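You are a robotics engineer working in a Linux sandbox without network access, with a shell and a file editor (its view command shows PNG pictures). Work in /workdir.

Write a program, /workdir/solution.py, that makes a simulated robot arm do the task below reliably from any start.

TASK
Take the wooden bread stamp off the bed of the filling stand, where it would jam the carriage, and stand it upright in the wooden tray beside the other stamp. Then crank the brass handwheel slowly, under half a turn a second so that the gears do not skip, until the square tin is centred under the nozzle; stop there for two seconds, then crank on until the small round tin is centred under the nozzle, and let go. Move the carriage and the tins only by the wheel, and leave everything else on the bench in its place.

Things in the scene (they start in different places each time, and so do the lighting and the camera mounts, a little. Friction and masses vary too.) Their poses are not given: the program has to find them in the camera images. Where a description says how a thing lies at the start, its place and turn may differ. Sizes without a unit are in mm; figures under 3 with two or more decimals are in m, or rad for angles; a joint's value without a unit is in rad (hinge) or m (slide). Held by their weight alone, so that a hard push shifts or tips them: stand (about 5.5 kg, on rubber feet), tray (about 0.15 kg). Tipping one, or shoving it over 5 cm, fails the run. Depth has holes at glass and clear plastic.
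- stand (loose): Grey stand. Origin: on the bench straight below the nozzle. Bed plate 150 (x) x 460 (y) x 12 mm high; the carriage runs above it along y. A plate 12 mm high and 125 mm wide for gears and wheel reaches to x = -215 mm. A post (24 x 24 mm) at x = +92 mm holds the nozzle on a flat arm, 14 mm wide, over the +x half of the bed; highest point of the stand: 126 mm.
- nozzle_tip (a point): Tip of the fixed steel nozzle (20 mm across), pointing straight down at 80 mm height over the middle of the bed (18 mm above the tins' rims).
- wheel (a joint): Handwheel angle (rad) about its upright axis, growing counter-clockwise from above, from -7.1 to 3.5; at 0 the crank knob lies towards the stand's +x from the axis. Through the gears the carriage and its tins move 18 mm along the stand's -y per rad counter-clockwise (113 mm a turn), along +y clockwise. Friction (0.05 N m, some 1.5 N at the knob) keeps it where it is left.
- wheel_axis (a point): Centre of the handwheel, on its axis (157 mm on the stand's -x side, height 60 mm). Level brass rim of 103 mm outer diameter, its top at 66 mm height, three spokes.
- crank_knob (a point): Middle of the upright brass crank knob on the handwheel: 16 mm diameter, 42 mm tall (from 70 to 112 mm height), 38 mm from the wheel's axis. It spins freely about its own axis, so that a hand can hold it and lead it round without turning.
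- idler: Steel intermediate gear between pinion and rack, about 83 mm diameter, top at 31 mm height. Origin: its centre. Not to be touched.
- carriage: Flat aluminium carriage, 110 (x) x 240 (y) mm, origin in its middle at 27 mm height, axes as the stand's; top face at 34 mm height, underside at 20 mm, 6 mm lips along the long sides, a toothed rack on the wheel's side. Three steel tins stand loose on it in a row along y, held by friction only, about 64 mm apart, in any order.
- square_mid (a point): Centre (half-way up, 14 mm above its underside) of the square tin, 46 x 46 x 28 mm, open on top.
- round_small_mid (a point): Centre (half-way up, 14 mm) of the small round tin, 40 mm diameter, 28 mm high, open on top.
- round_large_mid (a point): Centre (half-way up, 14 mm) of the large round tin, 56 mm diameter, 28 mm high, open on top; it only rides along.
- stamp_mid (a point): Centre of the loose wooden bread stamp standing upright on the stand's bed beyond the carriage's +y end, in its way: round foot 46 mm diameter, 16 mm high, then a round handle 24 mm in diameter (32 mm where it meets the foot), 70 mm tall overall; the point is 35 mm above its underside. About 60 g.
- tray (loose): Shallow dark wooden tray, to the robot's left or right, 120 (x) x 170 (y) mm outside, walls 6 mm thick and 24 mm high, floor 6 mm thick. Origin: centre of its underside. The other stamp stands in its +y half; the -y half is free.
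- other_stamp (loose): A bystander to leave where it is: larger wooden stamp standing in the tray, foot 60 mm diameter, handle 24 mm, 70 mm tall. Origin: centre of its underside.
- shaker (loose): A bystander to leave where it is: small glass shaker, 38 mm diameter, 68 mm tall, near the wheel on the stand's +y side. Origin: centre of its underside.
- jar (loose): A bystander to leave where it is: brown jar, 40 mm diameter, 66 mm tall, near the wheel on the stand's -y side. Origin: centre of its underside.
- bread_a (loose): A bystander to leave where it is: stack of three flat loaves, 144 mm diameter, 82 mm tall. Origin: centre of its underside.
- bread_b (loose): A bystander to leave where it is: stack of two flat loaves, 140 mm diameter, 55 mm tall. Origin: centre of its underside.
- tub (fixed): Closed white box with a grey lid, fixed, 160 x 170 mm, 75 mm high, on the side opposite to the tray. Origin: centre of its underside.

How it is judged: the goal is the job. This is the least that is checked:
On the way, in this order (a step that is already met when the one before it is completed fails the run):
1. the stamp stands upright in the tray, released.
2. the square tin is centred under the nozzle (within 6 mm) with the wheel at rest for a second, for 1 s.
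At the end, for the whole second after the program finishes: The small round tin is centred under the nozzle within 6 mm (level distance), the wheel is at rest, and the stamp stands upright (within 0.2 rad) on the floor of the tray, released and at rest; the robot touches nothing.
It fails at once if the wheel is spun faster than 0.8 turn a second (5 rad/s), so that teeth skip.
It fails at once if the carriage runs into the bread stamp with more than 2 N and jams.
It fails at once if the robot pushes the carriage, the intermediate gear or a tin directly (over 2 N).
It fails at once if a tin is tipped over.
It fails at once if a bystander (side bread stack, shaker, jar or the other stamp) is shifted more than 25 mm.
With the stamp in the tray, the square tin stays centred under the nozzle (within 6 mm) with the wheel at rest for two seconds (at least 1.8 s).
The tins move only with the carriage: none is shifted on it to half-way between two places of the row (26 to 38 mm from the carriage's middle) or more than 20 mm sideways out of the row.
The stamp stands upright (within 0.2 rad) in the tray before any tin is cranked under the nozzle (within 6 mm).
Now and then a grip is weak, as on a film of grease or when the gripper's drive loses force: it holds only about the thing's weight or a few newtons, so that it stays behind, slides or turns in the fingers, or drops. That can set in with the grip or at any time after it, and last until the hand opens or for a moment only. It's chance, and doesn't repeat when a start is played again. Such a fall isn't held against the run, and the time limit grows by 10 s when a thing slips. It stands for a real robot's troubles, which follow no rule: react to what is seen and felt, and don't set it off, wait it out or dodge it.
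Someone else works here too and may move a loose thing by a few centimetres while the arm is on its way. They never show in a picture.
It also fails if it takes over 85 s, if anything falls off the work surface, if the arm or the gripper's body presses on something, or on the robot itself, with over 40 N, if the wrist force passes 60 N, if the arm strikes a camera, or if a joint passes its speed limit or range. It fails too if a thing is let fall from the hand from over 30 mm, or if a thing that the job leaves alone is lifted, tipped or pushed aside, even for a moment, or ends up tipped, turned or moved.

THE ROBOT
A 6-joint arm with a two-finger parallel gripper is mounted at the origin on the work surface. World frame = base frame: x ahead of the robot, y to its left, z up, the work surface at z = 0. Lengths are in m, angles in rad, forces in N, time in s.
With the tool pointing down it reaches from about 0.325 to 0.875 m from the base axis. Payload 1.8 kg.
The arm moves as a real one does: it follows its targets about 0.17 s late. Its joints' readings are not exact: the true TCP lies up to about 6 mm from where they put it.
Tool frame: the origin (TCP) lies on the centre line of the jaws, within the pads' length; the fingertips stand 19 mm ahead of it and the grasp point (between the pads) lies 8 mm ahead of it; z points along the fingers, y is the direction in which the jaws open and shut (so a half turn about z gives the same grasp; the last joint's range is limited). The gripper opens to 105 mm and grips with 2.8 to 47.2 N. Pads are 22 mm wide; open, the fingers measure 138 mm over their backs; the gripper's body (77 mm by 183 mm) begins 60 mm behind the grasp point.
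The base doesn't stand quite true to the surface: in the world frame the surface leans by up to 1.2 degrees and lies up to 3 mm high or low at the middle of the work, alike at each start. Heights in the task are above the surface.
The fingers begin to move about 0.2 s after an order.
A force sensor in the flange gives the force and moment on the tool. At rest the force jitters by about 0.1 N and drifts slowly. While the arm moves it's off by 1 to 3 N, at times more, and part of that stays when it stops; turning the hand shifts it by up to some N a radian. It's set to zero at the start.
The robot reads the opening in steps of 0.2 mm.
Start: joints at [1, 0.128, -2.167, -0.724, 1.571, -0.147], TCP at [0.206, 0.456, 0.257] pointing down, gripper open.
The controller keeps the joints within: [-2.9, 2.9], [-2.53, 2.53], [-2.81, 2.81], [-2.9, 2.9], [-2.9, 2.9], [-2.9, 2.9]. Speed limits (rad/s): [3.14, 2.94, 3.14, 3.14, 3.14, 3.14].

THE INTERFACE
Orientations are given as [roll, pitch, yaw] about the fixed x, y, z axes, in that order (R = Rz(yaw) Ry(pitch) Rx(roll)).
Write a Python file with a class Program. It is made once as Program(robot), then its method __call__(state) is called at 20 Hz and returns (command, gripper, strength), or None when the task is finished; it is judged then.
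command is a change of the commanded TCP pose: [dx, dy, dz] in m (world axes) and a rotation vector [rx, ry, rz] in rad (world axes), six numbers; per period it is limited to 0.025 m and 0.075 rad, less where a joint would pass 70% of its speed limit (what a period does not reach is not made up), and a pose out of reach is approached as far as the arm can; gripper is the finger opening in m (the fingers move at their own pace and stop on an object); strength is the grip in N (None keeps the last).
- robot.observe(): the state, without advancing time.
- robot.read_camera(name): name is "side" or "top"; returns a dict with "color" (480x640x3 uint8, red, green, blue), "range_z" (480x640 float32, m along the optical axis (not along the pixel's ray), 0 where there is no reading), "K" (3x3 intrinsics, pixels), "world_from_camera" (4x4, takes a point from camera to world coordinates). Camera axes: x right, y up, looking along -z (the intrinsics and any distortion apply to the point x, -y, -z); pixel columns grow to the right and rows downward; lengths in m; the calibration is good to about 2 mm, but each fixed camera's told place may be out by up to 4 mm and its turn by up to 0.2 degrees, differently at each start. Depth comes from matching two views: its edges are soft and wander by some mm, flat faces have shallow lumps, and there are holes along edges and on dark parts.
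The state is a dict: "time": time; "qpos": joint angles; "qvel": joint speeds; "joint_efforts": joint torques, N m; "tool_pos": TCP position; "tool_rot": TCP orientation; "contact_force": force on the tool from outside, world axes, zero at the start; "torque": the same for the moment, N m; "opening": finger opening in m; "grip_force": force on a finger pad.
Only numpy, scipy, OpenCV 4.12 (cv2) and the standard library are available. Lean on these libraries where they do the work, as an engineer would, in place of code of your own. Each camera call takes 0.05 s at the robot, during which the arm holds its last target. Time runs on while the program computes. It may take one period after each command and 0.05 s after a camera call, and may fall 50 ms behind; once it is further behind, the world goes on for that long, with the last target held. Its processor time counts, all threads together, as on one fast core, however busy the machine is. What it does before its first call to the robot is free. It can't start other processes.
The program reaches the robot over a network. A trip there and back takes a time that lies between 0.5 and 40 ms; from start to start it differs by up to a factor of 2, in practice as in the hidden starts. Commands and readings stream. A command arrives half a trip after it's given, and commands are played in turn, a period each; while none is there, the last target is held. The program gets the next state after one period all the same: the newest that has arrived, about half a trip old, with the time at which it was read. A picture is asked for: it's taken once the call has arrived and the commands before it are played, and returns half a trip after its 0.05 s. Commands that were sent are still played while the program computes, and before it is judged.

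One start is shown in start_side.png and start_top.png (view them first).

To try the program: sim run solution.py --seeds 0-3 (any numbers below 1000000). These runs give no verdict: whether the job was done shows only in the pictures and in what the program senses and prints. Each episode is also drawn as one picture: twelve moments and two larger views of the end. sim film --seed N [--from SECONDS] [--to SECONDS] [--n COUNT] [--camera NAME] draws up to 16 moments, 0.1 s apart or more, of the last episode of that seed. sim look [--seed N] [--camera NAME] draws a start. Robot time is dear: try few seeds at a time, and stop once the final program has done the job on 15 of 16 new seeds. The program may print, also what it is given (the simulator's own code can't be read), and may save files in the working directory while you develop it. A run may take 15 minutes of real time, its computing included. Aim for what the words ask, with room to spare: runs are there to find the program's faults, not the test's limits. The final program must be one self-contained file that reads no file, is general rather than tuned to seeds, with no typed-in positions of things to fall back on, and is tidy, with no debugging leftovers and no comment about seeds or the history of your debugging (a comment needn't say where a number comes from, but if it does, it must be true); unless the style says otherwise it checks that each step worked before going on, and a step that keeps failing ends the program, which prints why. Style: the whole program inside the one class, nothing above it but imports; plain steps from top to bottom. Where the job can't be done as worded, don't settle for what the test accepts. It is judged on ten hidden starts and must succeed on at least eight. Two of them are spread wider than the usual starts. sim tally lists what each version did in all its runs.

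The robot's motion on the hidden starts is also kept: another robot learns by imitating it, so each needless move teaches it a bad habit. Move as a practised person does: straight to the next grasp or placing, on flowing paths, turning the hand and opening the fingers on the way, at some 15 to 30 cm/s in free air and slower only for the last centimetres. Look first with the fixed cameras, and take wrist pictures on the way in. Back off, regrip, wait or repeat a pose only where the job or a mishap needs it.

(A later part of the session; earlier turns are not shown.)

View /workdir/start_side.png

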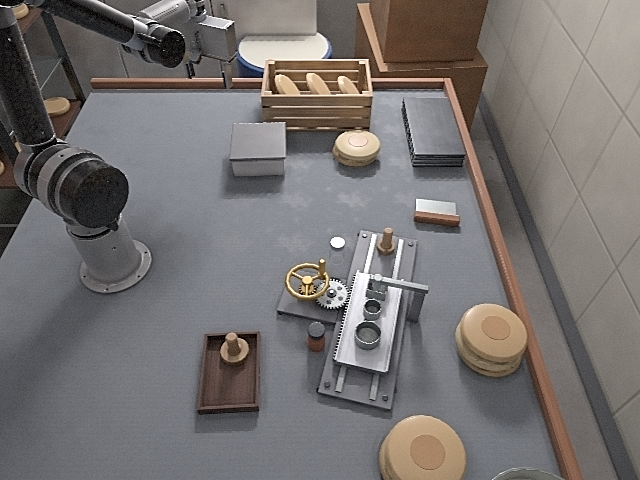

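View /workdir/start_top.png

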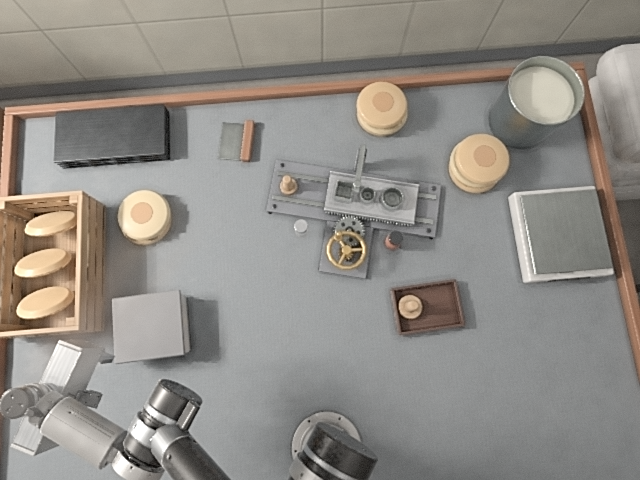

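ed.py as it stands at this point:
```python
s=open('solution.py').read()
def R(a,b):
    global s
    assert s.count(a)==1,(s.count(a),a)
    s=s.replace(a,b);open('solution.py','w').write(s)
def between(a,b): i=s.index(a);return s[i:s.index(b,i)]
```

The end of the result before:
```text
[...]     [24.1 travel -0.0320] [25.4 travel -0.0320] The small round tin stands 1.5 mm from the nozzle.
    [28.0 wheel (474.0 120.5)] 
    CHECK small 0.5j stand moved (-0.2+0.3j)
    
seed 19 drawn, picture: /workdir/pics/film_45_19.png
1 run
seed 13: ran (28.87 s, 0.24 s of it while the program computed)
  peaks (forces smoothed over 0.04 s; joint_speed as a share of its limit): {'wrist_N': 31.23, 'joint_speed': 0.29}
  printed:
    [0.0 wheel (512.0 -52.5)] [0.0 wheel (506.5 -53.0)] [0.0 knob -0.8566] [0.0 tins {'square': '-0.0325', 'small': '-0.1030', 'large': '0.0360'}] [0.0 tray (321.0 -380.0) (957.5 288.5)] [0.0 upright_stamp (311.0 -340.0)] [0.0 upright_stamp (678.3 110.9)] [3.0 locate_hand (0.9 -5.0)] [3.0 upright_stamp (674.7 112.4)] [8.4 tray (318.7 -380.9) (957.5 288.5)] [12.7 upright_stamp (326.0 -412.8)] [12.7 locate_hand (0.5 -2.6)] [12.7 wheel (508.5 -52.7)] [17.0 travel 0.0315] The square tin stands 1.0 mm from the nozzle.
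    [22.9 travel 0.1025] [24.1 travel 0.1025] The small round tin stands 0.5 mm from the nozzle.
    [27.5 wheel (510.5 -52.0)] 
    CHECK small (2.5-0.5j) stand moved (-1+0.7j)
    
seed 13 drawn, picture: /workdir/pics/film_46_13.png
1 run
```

```bash
cd /workdir; python3 - <<'E'
from ed import R
R('1.25        # rad/s','1.25       # rad/s')
R('so that the stand is never lifted','to keep the stand firm on its feet')
R('''        headings = headings[(np.clip(height, 0, self.BED_Z) @ bed).argmax()] * np''','''        rough = headings[(np.clip(height, 0, self.BED_Z) @ bed).argmax()]
        headings = rough * np''')
R('''        yield from self.move(self.goal())
''','''        yield from self.move(self.goal())    # the rest of the lift
''')
E
sim run solution.py --seeds 100-107
```

```text
seed 100: ran (28.77 s, 0.18 s of it while the program computed)
  peaks (forces smoothed over 0.04 s; joint_speed as a share of its limit): {'wrist_N': 34.89, 'joint_speed': 0.33}
  printed:
    The square tin stands 0.5 mm from the nozzle.
    The small round tin stands 1.5 mm from the nozzle.
seed 101: ran (25.47 s, 0.12 s of it while the program computed)
  peaks (forces smoothed over 0.04 s; joint_speed as a share of its limit): {'wrist_N': 29.86, 'joint_speed': 0.27}
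  printed:
    The square tin stands 2.0 mm from the nozzle.
    The small round tin stands 1.0 mm from the nozzle.
seed 102: ran (21.96 s, 0.18 s of it while the program computed)
  peaks (forces smoothed over 0.04 s; joint_speed as a share of its limit): {'wrist_N': 36.76, 'joint_speed': 0.29}
  printed:
    The square tin stands 1.0 mm from the nozzle.
    The small round tin stands 0.5 mm from the nozzle.
seed 103: ran (24.56 s, 0.18 s of it while the program computed)
  peaks (forces smoothed over 0.04 s; joint_speed as a share of its limit): {'wrist_N': 28.88, 'joint_speed': 0.34}
  printed:
    The square tin stands 0.0 mm from the nozzle.
    The small round tin stands 1.0 mm from the nozzle.
seed 104: ran (24.34 s, 0.17 s of it while the program computed)
  peaks (forces smoothed over 0.04 s; joint_speed as a share of its limit): {'wrist_N': 25.33, 'joint_speed': 0.3}
  printed:
    The square tin stands 1.0 mm from the nozzle.
    The small round tin stands 1.0 mm from the nozzle.
seed 105: ran (24.37 s, 0.19 s of it while the program computed)
  peaks (forces smoothed over 0.04 s; joint_speed as a share of its limit): {'wrist_N': 37.78, 'joint_speed': 0.21}
  printed:
    The square tin stands 0.5 mm from the nozzle.
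    The small round tin stands 0.5 mm from the nozzle.
seed 106: ran (24.97 s, 0.19 s of it while the program computed)
  peaks (forces smoothed over 0.04 s; joint_speed as a share of its limit): {'wrist_N': 35.45, 'joint_speed': 0.23}
  printed:
    The square tin stands 0.5 mm from the nozzle.
    The small round tin stands 0.5 mm from the nozzle.
seed 107: ran (25.14 s, 0.21 s of it while the program computed)
  peaks (forces smoothed over 0.04 s; joint_speed as a share of its limit): {'wrist_N': 32.84, 'joint_speed': 0.33}
  printed:
    The square tin stands 1.5 mm from the nozzle.
    The small round tin stands 1.5 mm from the nozzle.
seed 100 drawn, picture: /workdir/pics/film_54_100.png
seed 101 drawn, picture: /workdir/pics/film_54_101.png
seed 102 drawn, picture: /workdir/pics/film_54_102.png
seed 103 drawn, picture: /workdir/pics/film_54_103.png
seed 104 drawn, picture: /workdir/pics/film_54_104.png
seed 105 drawn, picture: /workdir/pics/film_54_105.png
seed 106 drawn, picture: /workdir/pics/film_54_106.png
seed 107 drawn, picture: /workdir/pics/film_54_107.png
8 run
```

```bash
cd /workdir; sim run solution.py --seeds 108-115 | grep -v drawn; sim tally | tail -4
python3 - <<'E'
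import cv2,glob,numpy as np
for a in(100,108):
    I=[]
    for s in range(a,a+8):
        im=cv2.imread(glob.glob(f'pics/film_*_{s}.png')[0])[675:];im=np.hstack([im[70:420,60:540],im[70:420,680:1160]]);cv2.putText(im,str(s),(5,25),0,.8,(0,255,255),2);I.append(im)
    cv2.imwrite(f'pics/end{a}.png',np.vstack([np.hstack(I[i:i+2]) for i in range(0,8,2)]))
E
```

View /workdir/pics/end100.png

View /workdir/pics/end108.png

```text
seed 108: ran (29.23 s, 0.21 s of it while the program computed)
  peaks (forces smoothed over 0.04 s; joint_speed as a share of its limit): {'wrist_N': 35.13, 'joint_speed': 0.31}
  printed:
    The grip on the stamp is weak: gripping it again.
    The square tin stands 0.5 mm from the nozzle.
    The small round tin stands 0.5 mm from the nozzle.
seed 109: ran (24.64 s, 0.21 s of it while the program computed)
  peaks (forces smoothed over 0.04 s; joint_speed as a share of its limit): {'wrist_N': 34.07, 'joint_speed': 0.29}
  printed:
    The square tin stands 0.5 mm from the nozzle.
    The small round tin stands 0.5 mm from the nozzle.
seed 110: ran (21.66 s, 0.23 s of it while the program computed)
  peaks (forces smoothed over 0.04 s; joint_speed as a share of its limit): {'wrist_N': 33.29, 'joint_speed': 0.33}
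  printed:
    The square tin stands 1.0 mm from the nozzle.
    The small round tin stands 0.5 mm from the nozzle.
seed 111: ran (1.47 s, 0.07 s of it while the program computed)
  peaks (forces smoothed over 0.04 s; joint_speed as a share of its limit): {'wrist_N': 0.01, 'joint_speed': 0.0}
  printed:
    Stopped: cannot find the three tins.
seed 112: ran (24.22 s, 0.19 s of it while the program computed)
  peaks (forces smoothed over 0.04 s; joint_speed as a share of its limit): {'wrist_N': 29.77, 'joint_speed': 0.26}
  printed:
    The square tin stands 0.5 mm from the nozzle.
    The small round tin stands 0.5 mm from the nozzle.
seed 113: ran (26.2 s, 0.17 s of it while the program computed)
  peaks (forces smoothed over 0.04 s; joint_speed as a share of its limit): {'wrist_N': 29.2, 'joint_speed': 0.3}
  printed:
    The square tin stands 0.5 mm from the nozzle.
    The small round tin stands 1.0 mm from the nozzle.
seed 114: ran (22.46 s, 0.18 s of it while the program computed)
  peaks (forces smoothed over 0.04 s; joint_speed as a share of its limit): {'wrist_N': 33.44, 'joint_speed': 0.3}
  printed:
    The square tin stands 1.5 mm from the nozzle.
    The small round tin stands 1.5 mm from the nozzle.
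seed 115: ran (21.46 s, 0.17 s of it while the program computed)
  peaks (forces smoothed over 0.04 s; joint_speed as a share of its limit): {'wrist_N': 32.07, 'joint_speed': 0.42}
  printed:
    The square tin stands 0.5 mm from the nozzle.
    The small round tin stands 0.0 mm from the nozzle.
8 run
version 11, dev.py: 4 runs, on seeds 18-21; peak wrist force 38 N, highest fall 0 mm, largest shift of a thing to be left alone 0 mm
version 12, dev.py: 1 runs, on seeds 19; peak wrist force 32 N, highest fall 0 mm, largest shift of a thing to be left alone 0 mm
version 13, dev.py: 1 runs, on seeds 13; peak wrist force 31 N, highest fall 0 mm, largest shift of a thing to be left alone 0 mm
version 14, solution.py as it stands: 16 runs, on seeds 100-115; peak wrist force 38 N, highest fall 0 mm, largest shift of a thing to be left alone 0 mm
Traceback (most recent call last):
  File "<stdin>", line 5, in <module>
IndexError: list index out of range
```

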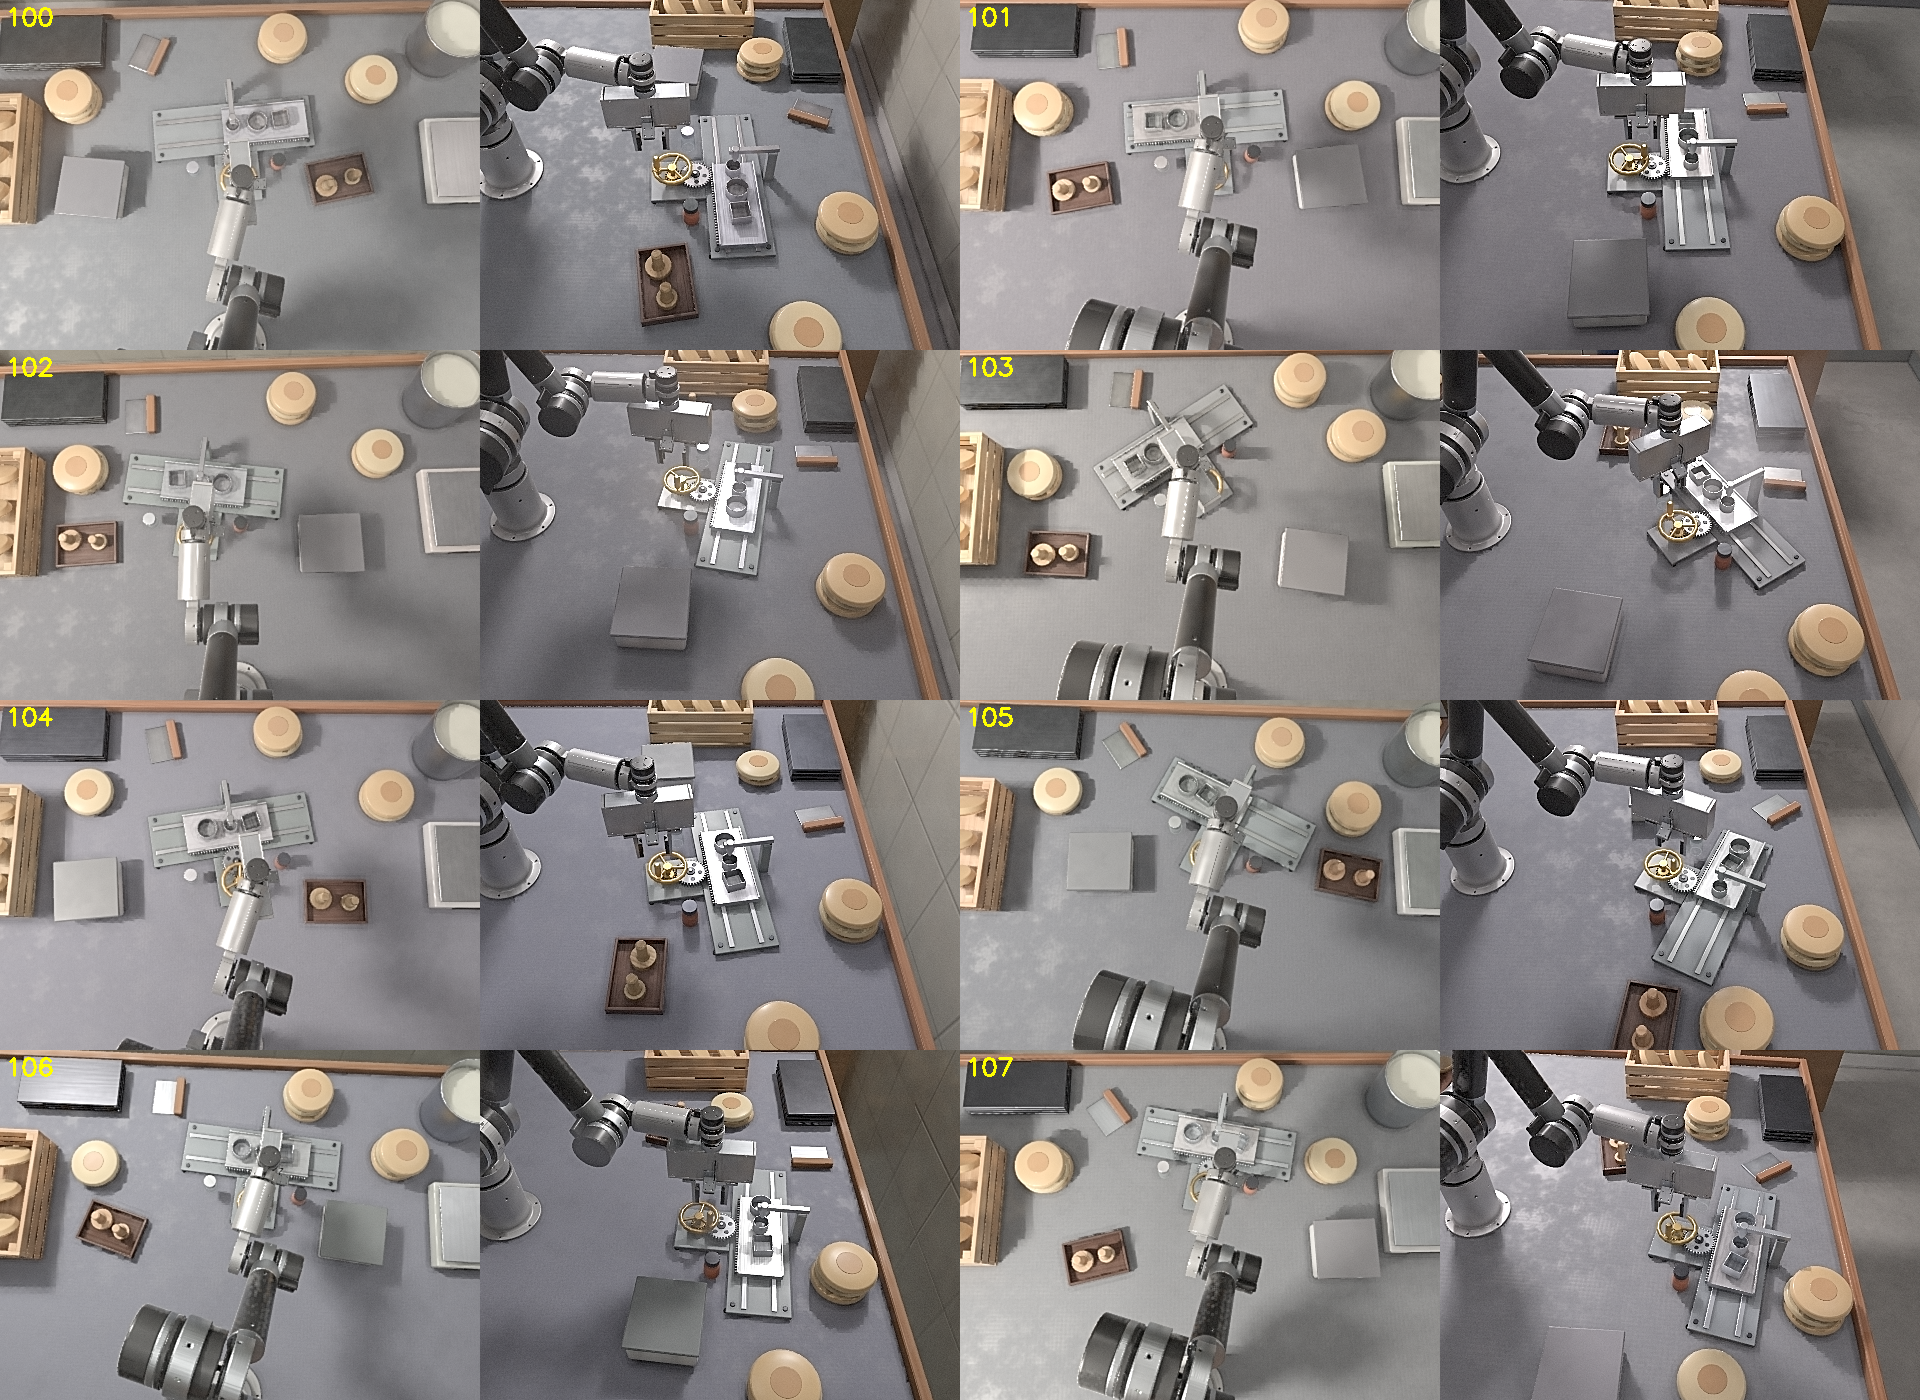

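```text
The path /workdir/pics/end108.png does not exist. Please provide a valid path.
```

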